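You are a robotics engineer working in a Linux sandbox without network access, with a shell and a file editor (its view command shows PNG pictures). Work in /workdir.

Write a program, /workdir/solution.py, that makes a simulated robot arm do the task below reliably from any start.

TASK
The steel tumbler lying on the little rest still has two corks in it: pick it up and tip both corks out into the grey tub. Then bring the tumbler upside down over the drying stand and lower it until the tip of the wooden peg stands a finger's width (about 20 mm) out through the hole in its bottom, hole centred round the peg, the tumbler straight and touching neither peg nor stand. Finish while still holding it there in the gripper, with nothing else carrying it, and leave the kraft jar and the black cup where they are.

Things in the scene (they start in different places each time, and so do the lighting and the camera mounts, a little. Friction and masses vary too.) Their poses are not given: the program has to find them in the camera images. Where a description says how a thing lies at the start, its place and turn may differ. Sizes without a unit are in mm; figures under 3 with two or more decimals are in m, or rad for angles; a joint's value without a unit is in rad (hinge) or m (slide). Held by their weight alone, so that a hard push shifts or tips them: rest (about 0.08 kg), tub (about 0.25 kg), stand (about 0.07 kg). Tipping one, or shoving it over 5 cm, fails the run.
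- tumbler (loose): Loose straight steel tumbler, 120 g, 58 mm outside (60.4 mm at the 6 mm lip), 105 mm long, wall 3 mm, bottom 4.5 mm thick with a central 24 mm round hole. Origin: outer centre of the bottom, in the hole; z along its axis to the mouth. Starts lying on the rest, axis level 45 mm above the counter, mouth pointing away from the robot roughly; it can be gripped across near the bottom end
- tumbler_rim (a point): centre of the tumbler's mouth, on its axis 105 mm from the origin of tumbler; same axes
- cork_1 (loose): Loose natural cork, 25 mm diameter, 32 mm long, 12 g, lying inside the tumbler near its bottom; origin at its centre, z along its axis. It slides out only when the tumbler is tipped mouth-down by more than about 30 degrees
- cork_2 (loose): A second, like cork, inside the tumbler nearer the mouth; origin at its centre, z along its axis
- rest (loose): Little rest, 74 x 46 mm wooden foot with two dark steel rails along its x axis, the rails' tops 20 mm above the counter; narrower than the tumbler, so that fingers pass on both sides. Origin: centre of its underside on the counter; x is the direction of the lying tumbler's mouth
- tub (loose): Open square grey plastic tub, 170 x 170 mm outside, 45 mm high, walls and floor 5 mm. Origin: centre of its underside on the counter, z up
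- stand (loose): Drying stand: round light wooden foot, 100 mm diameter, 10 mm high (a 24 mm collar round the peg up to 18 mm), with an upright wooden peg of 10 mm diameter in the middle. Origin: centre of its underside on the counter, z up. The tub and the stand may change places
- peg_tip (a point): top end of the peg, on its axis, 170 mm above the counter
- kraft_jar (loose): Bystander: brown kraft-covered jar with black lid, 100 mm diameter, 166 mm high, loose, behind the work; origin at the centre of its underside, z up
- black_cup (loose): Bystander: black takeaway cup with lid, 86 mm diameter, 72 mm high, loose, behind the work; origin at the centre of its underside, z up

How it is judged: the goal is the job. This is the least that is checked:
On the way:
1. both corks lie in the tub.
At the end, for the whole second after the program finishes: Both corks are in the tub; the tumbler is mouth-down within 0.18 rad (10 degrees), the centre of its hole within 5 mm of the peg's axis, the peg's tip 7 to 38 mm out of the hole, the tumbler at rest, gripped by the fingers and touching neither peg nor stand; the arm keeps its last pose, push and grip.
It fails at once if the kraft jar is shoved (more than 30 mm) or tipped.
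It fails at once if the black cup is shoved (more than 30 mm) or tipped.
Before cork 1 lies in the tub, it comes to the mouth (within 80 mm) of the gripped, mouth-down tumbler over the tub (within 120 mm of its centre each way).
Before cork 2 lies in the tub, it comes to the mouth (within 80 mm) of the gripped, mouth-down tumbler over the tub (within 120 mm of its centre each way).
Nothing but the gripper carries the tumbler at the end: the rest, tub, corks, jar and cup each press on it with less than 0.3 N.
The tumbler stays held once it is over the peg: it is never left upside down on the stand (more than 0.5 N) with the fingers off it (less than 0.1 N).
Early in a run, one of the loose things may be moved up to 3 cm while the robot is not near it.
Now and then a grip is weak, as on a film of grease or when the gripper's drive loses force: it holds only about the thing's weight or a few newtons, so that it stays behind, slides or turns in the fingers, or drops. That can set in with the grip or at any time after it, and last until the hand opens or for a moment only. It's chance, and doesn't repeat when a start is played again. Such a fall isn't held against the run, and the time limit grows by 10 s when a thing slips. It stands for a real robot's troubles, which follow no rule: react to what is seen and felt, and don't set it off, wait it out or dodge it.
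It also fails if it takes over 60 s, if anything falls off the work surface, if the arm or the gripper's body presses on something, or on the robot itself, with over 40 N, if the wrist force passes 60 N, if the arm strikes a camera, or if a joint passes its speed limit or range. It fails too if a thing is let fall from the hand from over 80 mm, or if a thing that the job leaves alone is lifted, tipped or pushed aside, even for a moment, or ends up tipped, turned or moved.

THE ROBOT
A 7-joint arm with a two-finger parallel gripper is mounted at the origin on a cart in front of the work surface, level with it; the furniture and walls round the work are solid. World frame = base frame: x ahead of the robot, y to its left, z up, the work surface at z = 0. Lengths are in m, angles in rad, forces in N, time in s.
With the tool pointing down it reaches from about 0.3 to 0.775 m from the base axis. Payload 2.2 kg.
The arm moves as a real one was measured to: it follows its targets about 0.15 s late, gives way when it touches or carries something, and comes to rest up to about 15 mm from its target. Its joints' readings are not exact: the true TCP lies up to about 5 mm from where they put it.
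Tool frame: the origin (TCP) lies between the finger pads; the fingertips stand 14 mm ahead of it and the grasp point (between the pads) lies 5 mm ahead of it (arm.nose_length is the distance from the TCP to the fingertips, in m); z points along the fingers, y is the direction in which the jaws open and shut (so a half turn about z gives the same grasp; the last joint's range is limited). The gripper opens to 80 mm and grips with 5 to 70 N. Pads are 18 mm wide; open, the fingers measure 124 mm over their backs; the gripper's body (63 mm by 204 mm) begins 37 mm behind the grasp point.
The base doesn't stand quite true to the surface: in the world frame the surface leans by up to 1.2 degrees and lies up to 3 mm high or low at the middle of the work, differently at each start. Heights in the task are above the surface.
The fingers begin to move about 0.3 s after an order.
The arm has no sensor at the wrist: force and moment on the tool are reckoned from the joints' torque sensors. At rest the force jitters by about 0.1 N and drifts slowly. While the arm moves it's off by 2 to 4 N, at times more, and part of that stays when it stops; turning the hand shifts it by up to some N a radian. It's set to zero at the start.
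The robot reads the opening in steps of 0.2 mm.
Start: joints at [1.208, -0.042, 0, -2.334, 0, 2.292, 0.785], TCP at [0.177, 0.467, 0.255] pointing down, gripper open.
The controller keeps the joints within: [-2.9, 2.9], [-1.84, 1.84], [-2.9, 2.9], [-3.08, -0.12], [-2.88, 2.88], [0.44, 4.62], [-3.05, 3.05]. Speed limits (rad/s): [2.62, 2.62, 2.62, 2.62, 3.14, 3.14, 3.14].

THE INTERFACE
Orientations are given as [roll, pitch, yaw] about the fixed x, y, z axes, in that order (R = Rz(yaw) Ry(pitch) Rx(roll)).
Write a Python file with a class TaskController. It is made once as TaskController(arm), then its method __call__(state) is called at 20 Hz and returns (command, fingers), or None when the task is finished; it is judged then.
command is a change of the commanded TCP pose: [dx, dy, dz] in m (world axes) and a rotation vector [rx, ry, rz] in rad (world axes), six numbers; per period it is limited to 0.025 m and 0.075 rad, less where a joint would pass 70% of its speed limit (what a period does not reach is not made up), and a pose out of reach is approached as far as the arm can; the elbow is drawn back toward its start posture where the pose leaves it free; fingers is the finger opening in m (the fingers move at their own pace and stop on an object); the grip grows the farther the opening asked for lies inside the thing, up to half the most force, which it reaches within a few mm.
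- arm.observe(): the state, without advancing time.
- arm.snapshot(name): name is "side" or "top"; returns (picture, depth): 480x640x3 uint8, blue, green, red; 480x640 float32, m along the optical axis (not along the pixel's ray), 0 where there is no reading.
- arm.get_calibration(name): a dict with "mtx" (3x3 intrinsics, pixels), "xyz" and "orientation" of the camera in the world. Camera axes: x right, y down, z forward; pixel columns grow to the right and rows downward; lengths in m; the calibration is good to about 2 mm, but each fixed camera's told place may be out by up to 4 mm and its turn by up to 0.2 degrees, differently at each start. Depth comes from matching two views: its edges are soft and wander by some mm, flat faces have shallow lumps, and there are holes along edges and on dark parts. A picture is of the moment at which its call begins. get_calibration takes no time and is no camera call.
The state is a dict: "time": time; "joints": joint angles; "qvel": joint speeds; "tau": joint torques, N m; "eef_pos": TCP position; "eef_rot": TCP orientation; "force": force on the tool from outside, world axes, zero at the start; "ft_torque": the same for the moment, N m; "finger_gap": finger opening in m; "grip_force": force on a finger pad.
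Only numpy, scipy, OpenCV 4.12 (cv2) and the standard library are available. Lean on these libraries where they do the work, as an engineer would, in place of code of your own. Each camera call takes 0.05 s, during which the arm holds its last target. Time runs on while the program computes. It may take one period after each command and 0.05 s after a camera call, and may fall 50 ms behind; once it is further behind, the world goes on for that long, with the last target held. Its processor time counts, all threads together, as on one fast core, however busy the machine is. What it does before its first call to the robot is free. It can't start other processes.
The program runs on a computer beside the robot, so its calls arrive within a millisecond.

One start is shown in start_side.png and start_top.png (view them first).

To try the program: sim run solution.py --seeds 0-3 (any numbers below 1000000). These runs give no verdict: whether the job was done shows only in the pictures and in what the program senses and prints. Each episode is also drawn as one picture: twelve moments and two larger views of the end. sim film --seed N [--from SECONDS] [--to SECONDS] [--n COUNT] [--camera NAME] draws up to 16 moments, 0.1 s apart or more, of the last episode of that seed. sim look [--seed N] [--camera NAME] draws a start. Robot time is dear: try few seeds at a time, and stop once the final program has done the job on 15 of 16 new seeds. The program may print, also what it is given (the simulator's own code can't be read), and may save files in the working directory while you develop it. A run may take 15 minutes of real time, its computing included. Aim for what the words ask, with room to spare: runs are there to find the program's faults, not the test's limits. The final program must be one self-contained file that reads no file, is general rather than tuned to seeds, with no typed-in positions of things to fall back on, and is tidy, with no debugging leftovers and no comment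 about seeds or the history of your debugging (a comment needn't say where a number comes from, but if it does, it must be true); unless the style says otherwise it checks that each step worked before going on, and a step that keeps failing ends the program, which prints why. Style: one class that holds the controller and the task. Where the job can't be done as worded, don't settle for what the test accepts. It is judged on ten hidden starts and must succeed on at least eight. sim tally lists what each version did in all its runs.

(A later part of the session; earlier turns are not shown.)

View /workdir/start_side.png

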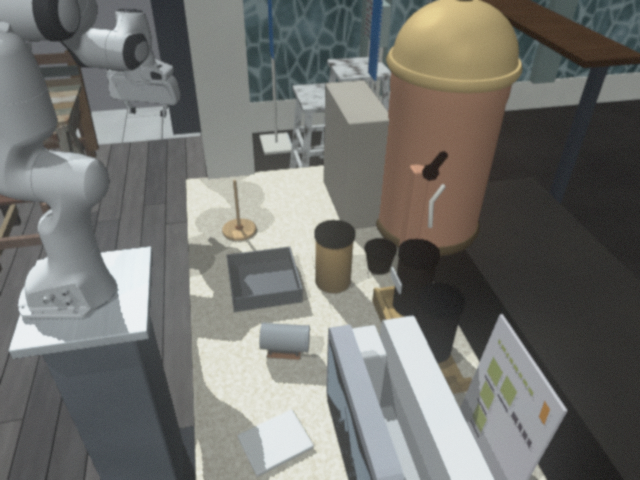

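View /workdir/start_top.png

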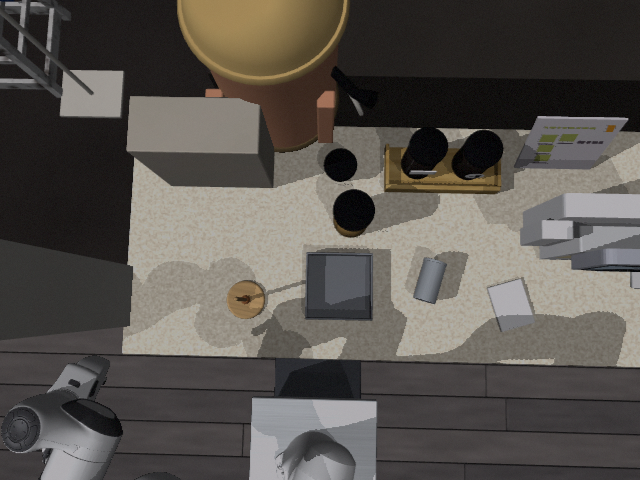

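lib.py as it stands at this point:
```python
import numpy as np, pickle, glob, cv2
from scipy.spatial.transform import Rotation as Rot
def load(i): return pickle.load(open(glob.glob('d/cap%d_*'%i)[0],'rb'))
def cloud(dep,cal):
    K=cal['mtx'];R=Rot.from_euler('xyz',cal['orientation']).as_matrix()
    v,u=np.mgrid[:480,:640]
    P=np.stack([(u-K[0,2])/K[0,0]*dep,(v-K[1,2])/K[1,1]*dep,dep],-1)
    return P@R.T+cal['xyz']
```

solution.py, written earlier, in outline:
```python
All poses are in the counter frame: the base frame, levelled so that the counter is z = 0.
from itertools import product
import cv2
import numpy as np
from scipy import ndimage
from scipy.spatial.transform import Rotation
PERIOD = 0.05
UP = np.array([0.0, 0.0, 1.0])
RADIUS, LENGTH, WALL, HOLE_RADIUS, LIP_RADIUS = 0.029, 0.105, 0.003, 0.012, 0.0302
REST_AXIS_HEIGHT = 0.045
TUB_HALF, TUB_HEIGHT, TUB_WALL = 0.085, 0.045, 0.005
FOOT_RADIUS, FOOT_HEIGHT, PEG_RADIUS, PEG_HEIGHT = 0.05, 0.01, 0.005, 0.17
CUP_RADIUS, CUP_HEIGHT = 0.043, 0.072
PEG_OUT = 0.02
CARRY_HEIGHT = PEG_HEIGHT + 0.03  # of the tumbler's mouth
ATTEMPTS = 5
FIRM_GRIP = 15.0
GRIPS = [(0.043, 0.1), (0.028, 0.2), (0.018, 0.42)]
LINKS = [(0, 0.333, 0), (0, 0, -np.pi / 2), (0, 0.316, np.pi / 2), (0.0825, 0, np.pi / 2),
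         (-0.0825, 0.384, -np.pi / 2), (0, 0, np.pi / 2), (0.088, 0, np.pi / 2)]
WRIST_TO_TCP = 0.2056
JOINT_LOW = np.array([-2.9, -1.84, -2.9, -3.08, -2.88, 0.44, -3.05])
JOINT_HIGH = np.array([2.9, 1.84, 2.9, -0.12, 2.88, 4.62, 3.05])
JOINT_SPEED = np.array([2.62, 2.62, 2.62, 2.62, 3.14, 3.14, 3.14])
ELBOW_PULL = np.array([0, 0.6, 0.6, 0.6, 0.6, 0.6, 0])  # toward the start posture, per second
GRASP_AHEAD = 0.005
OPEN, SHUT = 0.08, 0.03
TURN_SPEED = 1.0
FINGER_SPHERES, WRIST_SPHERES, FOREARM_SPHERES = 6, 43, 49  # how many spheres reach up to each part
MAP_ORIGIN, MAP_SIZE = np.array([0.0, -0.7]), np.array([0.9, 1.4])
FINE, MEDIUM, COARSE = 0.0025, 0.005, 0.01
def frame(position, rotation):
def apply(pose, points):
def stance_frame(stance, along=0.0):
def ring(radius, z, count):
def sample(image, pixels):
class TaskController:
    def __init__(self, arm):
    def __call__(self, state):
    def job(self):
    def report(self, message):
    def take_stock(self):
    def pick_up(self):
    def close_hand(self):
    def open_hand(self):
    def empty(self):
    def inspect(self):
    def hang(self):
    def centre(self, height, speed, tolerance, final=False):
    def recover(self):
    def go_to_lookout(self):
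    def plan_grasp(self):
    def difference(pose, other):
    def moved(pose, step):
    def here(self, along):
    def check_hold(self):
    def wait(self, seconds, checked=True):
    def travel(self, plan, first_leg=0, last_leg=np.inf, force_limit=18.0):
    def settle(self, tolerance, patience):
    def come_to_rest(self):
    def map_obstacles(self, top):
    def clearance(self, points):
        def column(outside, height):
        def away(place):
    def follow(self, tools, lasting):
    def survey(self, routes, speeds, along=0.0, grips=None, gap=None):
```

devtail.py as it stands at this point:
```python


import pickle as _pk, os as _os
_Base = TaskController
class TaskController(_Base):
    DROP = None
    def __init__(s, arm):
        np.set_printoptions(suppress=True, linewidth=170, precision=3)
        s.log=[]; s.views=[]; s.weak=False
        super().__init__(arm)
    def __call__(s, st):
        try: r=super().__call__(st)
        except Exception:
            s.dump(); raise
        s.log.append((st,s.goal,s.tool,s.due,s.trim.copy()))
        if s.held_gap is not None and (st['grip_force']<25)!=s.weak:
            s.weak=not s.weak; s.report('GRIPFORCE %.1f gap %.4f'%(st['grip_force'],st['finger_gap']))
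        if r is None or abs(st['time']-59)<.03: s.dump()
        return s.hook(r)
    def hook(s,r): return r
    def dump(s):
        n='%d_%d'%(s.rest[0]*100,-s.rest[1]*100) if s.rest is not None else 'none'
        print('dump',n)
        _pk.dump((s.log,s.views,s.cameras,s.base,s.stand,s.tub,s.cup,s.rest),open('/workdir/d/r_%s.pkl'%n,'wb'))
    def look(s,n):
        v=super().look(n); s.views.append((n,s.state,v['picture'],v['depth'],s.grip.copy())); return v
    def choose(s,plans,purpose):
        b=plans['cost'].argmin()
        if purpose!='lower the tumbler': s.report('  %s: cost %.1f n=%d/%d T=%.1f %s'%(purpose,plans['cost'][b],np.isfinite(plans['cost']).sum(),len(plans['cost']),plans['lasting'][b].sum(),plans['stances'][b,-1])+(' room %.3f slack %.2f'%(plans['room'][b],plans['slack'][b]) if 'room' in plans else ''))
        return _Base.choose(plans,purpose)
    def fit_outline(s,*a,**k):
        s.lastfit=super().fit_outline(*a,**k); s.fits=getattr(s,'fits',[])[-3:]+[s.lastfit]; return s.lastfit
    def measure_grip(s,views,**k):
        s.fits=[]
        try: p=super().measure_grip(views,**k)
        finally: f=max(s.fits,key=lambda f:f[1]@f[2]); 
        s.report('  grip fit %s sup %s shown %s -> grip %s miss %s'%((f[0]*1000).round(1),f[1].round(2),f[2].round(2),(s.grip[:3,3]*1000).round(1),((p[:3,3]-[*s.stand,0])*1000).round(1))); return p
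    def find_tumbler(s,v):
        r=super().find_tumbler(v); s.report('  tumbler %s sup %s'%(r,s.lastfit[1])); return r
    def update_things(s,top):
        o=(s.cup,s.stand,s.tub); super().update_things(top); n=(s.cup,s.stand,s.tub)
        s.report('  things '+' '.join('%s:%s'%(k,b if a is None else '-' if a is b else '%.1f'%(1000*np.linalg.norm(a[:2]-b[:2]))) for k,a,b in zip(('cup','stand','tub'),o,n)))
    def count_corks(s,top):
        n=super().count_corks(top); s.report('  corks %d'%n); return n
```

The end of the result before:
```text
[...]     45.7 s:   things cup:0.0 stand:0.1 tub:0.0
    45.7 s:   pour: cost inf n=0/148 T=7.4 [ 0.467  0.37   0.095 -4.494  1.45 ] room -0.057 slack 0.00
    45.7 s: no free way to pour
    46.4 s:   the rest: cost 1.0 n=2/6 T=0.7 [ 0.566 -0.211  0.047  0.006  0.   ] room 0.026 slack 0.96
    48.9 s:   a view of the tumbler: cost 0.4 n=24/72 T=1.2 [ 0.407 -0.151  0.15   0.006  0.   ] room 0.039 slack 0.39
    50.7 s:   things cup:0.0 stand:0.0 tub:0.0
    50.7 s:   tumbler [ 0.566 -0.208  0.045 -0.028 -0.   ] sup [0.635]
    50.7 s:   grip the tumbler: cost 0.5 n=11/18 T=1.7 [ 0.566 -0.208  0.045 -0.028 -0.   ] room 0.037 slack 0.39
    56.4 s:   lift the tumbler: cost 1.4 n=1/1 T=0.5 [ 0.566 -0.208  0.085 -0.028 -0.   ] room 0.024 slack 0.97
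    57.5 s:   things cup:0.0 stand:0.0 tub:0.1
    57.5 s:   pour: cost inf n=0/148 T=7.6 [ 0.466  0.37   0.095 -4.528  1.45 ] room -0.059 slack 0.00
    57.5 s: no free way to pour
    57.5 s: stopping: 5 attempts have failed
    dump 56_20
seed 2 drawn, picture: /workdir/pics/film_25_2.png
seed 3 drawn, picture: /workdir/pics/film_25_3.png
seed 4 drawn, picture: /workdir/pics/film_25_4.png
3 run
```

```bash
cd /workdir; cat > rp.py <<'E'
from lib import *
import solution as S
from solution import *
np.set_printoptions(suppress=True,linewidth=170,precision=3)
class Arm:
    def __init__(s,d): s.d=d
    def observe(s): return s.d['state']
    def snapshot(s,n): return s.d[n][0]
    def get_calibration(s,n): return s.d[n+'_cal']
def replay(name):
    log,views,cams,base,stand,tub,cup,rest=pickle.load(open('d/r_%s.pkl'%name,'rb'))
    c=TaskController(Arm(load(0))); c.cameras,c.base,c.stand,c.tub,c.cup,c.rest,c.tumbler=cams,base,stand,tub,cup,rest,rest
    def view(i):
        n,st,pic,dep,grip=views[i]; c.arm.d={'state':st,n:[(pic,dep)]}; c.state=st; c.grip=grip.copy(); v=c.look(n); c.goal=c.tool=v['tool']; return v
    return c,view,views,log
def hm(c): return cv2.resize(cv2.applyColorMap((c.heights[::-1,::-1]*400).clip(0,255).astype('u1'),2),(640,411),interpolation=0)
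def masked(v):
    im=v['picture'].copy(); m=(v['arm_depth']<9).astype('u1'); cv2.drawContours(im,cv2.findContours(m,0,2)[0],-1,(0,0,255)); return im
E
cat > t6.py <<'E'
from rp import *
cols=[]
for name,idx in (('49_25',(0,2,4)),('56_20',(0,2,4)),('53_36',(0,2,4,5))):
    c,view,views,log=replay(name)
    for i in idx:
        v=view(i); c.map_obstacles(v)
    cols.append(np.vstack([masked(v),hm(c)]))
for s,g,t,due,tr in log[60:190:3]: print(round(s['time'],2),(g[:3,3]*1000).round(0),(c.difference(g,t)*1000).round(1),(tr*1000).round(1),s['finger_gap'],s['force'].round(1))
cv2.imwrite('a.png',np.hstack(cols))
E
python3 t6.py
```

View /workdir/a.png

```text
4.12 [ 448. -155.  156.] [  1.2 -18.1  -0.5   0.3  -8.6  -9.2] [  2.9   0.1  -0.4  -4.1 -19.6  -6.2] 0.080032 [-0.5 -0.6 -1.1]
4.28 [ 453. -181.  154.] [  8.2 -35.   -3.3  10.  -33.3   8.7] [  3.8  -3.1  -0.8  -4.1 -19.5  -2.9] 0.080032 [ 0.2  0.3 -2.1]
4.42 [ 460. -217.  151.] [ 12.7 -47.1  -8.   12.7 -47.   17.4] [  6.2  -5.9  -2.9  -4.9 -18.3   5.3] 0.080032 [-0.5  0.8 -0.7]
4.58 [ 465. -254.  148.] [ 11.9 -45.8 -10.9  18.1 -47.4  14.8] [  8.5  -6.   -6.2  -5.2 -13.9  11.6] 0.080032 [-0.8 -0.3 -0.5]
4.72 [ 469. -292.  145.] [  8.4 -42.6  -7.8  35.6 -51.6  10.2] [ 9.8 -3.4 -8.2  2.2 -9.3 15.1] 0.080032 [-0.  -1.1 -0.1]
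4.88 [ 472. -329.  141.] [  4.7 -44.3  -1.2  48.8 -65.9   7.6] [  9.9  -1.5  -6.8  16.7 -10.5  17.4] 0.080032 [-0.4 -0.3 -2. ]
5.03 [ 474. -361.  135.] [  2.7 -41.9  -0.9  39.8 -72.2   4.8] [  9.6  -1.1  -3.7  27.4 -17.8  18.5] 0.080032 [ 1.1 -0.7 -1.4]
5.17 [ 476. -378.  122.] [  3.6 -23.9 -12.8  18.  -48.4   2.4] [  9.7   0.3  -2.7  30.1 -23.4  19. ] 0.080032 [ 0.3 -1.5 -2.3]
5.33 [ 478. -381.  105.] [  4.8  -4.4 -23.   -5.1 -13.6  -1.7] [ 10.6   3.2  -4.4  25.2 -22.5  18.1] 0.080032 [-0.6 -3.3  0.6]
5.47 [ 480. -381.   95.] [  1.1  -4.1 -13.9 -27.9  -0.6 -12. ] [ 10.4   3.2  -4.6  12.8 -19.9  13.2] 0.080032 [-0.3 -2.1 -0.6]
5.62 [ 480. -381.   93.] [ -4.5  -9.6   1.9 -36.4  -3.3 -19. ] [  7.9  -1.5  -0.8  -5.7 -20.8   3.5] 0.080032 [ 0.6 -1.1 -2. ]
5.78 [ 480. -381.   92.] [ -5.9  -5.    5.5 -18.3  -0.9  -8.8] [  4.9  -4.2   3.  -14.  -21.8  -1.1] 0.080032 [ 0.8 -0.5 -0.8]
5.92 [ 480. -381.   92.] [-4.6  2.5  2.6 -7.4  8.3  3.6] [  2.8  -2.8   4.2 -16.1 -18.    1. ] 0.080032 [-1.2 -0.6 -2.2]
6.08 [ 480. -381.   92.] [-4.6  4.6  0.5 -8.1 16.4  8.7] [  1.   -0.4   4.3 -19.2 -10.5   5.4] 0.080032 [ 0.  -0.1 -1.1]
6.22 [ 480. -381.   92.] [-5.5  2.9  0.3 -4.8 16.8  0.4] [ -1.5   1.1   4.3 -21.7  -2.5   6.1] 0.080032 [-0.2 -1.2 -0.6]
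6.38 [ 480. -381.   92.] [ -3.6   0.9   1.3   1.8  10.8 -10.3] [ -3.2   1.4   4.9 -20.8   2.3   1.2] 0.080032 [ 0.5 -0.7 -1.2]
6.53 [ 480. -381.   92.] [ -0.8   0.6   0.4   6.4   7.2 -17.2] [ -3.6   1.5   5.4 -17.7   5.   -6.8] 0.080032 [ 0.2 -0.8 -0.3]
6.67 [ 482. -380.   88.] [  1.9   1.   -4.2   5.6   5.6 -15.8] [ -3.2   1.7   5.1 -14.8   7.3 -14.4] 0.080032 [ 0.2 -0.8  0.7]
6.83 [ 485. -380.   81.] [  4.5   0.3 -10.6   1.9   3.7 -10. ] [ -2.6   1.6   3.7 -14.    8.8 -18.7] 0.080032 [-0.7 -1.9 -0.8]
6.97 [ 488. -378.   73.] [  6.9  -2.  -16.3  -0.5   1.9  -5.6] [ -1.4   0.1   0.6 -14.5   9.6 -20.9] 0.080032 [-0.9 -1.9  0.1]
7.12 [ 492. -377.   65.] [  9.8  -4.2 -15.4   0.3  -4.4  -3. ] [  0.9  -2.4  -2.  -14.5   7.9 -22. ] 0.080032 [-0.1 -2.3 -1. ]
7.28 [ 495. -376.   58.] [ 10.   -3.9 -11.2   2.2  -9.1  -1.9] [  3.8  -5.   -2.5 -13.5   3.4 -22.7] 0.080032 [-1.  -1.4 -0.7]
7.42 [ 497. -376.   53.] [ 5.5 -1.1 -6.4  2.9 -6.3 -1. ] [  5.   -5.9  -2.  -12.2   0.3 -23.1] 0.080032 [-0.7 -1.2 -1.4]
7.58 [ 498. -376.   51.] [ 0.8  1.1 -0.9  2.  -2.3 -0.1] [  4.6  -5.5  -0.9 -11.3  -0.6 -23.2] 0.080032 [ 0.7 -2.4 -0.7]
7.72 [ 498. -376.   51.] [-1.1  1.9  1.6  1.   0.1  0.7] [  3.7  -4.6   0.3 -10.9  -0.4 -22.8] 0.080032 [ 0.2 -1.2 -0.2]
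7.88 [ 498. -376.   51.] [-1.8  2.3  0.8  0.3  2.4  1.2] [  2.9  -3.6   0.8 -10.8   0.7 -22.2] 0.080032 [ 0.2 -1.  -0.6]
8.03 [ 498. -376.   51.] [-2.4  2.5 -0.1 -0.9  4.   1.1] [  1.8  -2.5   0.7 -11.1   2.6 -21.7] 0.080032 [-0.  -0.9 -0.1]
8.18 [ 498. -376.   51.] [-2.9  2.4 -0.7 -1.8  4.6  0.6] [  0.5  -1.4   0.4 -12.    4.7 -21.5] 0.080032 [-0.3 -1.7 -1.3]
8.32 [ 498. -376.   51.] [-1.9  1.5 -0.  -1.7  2.5  0.4] [ -0.4  -0.7   0.3 -12.8   5.9 -21.3] 0.080032 [-0.2 -1.9 -1.2]
8.47 [ 498. -376.   51.] [-0.8  0.6  0.7 -0.8  0.2  0.3] [ -0.6  -0.5   0.7 -13.2   5.9 -21.2] 0.080032 [-0.4 -1.9 -1.2]
8.62 [ 498. -376.   51.] [-0.5  0.4  0.7 -0.  -0.3  0.3] [ -0.7  -0.4   0.9 -13.2   5.7 -21.1] 0.080032 [ 0.  -1.3 -1.9]
8.78 [ 498. -376.   51.] [-0.4  0.4  0.3  0.2 -0.1  0.2] [ -0.7  -0.4   0.9 -13.2   5.7 -21.1] 0.080032 [-0.2 -0.8 -1.8]
8.93 [ 498. -376.   51.] [-0.2  0.4  0.   0.1 -0.3  0.1] [ -0.7  -0.4   0.9 -13.2   5.7 -21.1] 0.0779 [-0.2 -1.  -1.9]
9.07 [ 498. -376.   51.] [-0.   0.2 -0.2 -0.1 -0.8 -0.2] [ -0.7  -0.4   0.9 -13.2   5.7 -21.1] 0.064288 [-0.5  0.1 -1.7]
9.22 [ 498. -376.   51.] [ 0.3  0.1 -0.3 -0.  -1.5  0. ] [ -0.7  -0.4   0.9 -13.2   5.7 -21.1] 0.060516 [ 0.  -1.1 -2.4]
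9.38 [ 498. -376.   51.] [ 0.5  0.1 -0.3  0.1 -2.2  0.2] [ -0.7  -0.4   0.9 -13.2   5.7 -21.1] 0.060516 [-0.3 -1.1 -2.5]
9.53 [ 498. -376.   52.] [ 0.6  0.1  0.   0.1 -2.5  0.2] [ -0.5  -0.4   0.8 -13.1   4.7 -21. ] 0.060516 [-0.3 -1.3 -2.4]
9.68 [ 498. -376.   55.] [ 0.5  0.   3.3  0.2 -2.4  0.1] [ -0.2  -0.4   0.8 -13.1   3.5 -21. ] 0.060516 [-0.3 -1.3 -2.5]
9.82 [ 498. -376.   64.] [ 0.2  0.1 11.4 -0.3 -1.8 -0.5] [ -0.1  -0.3   1.7 -13.2   2.7 -21.1] 0.060516 [-0.3 -1.  -3.1]
9.97 [ 498. -376.   75.] [-0.9  0.6 20.9  0.7 -1.   0.4] [ -0.5  -0.2   5.1 -13.    2.3 -21.1] 0.060516 [-0.9 -0.7 -3.7]
10.12 [ 498. -376.   85.] [-4.2  4.2 20.  11.9  6.2  6.3] [ -2.2   1.6   8.8  -8.3   4.6 -18.6] 0.060516 [ 0.4 -1.3 -3.1]
10.28 [ 498. -376.   90.] [-6.   6.2  8.4 26.1 12.9 12.6] [ -5.2   4.6   8.9   4.   10.7 -12.7] 0.060516 [ 0.5 -2.2 -3.1]
10.43 [ 498. -376.   91.] [-2.5  2.2 -1.2 19.9  7.9  9.1] [-6.5  5.8  6.5 13.8 14.7 -8.2] 0.060516 [-0.8 -1.1 -2.6]
10.57 [ 498. -376.   91.] [ 2.5 -1.2 -2.1  8.5 -1.   3.5] [-5.2  5.   4.9 17.2 14.  -6.9] 0.060516 [-0.4 -0.8 -2.5]
```

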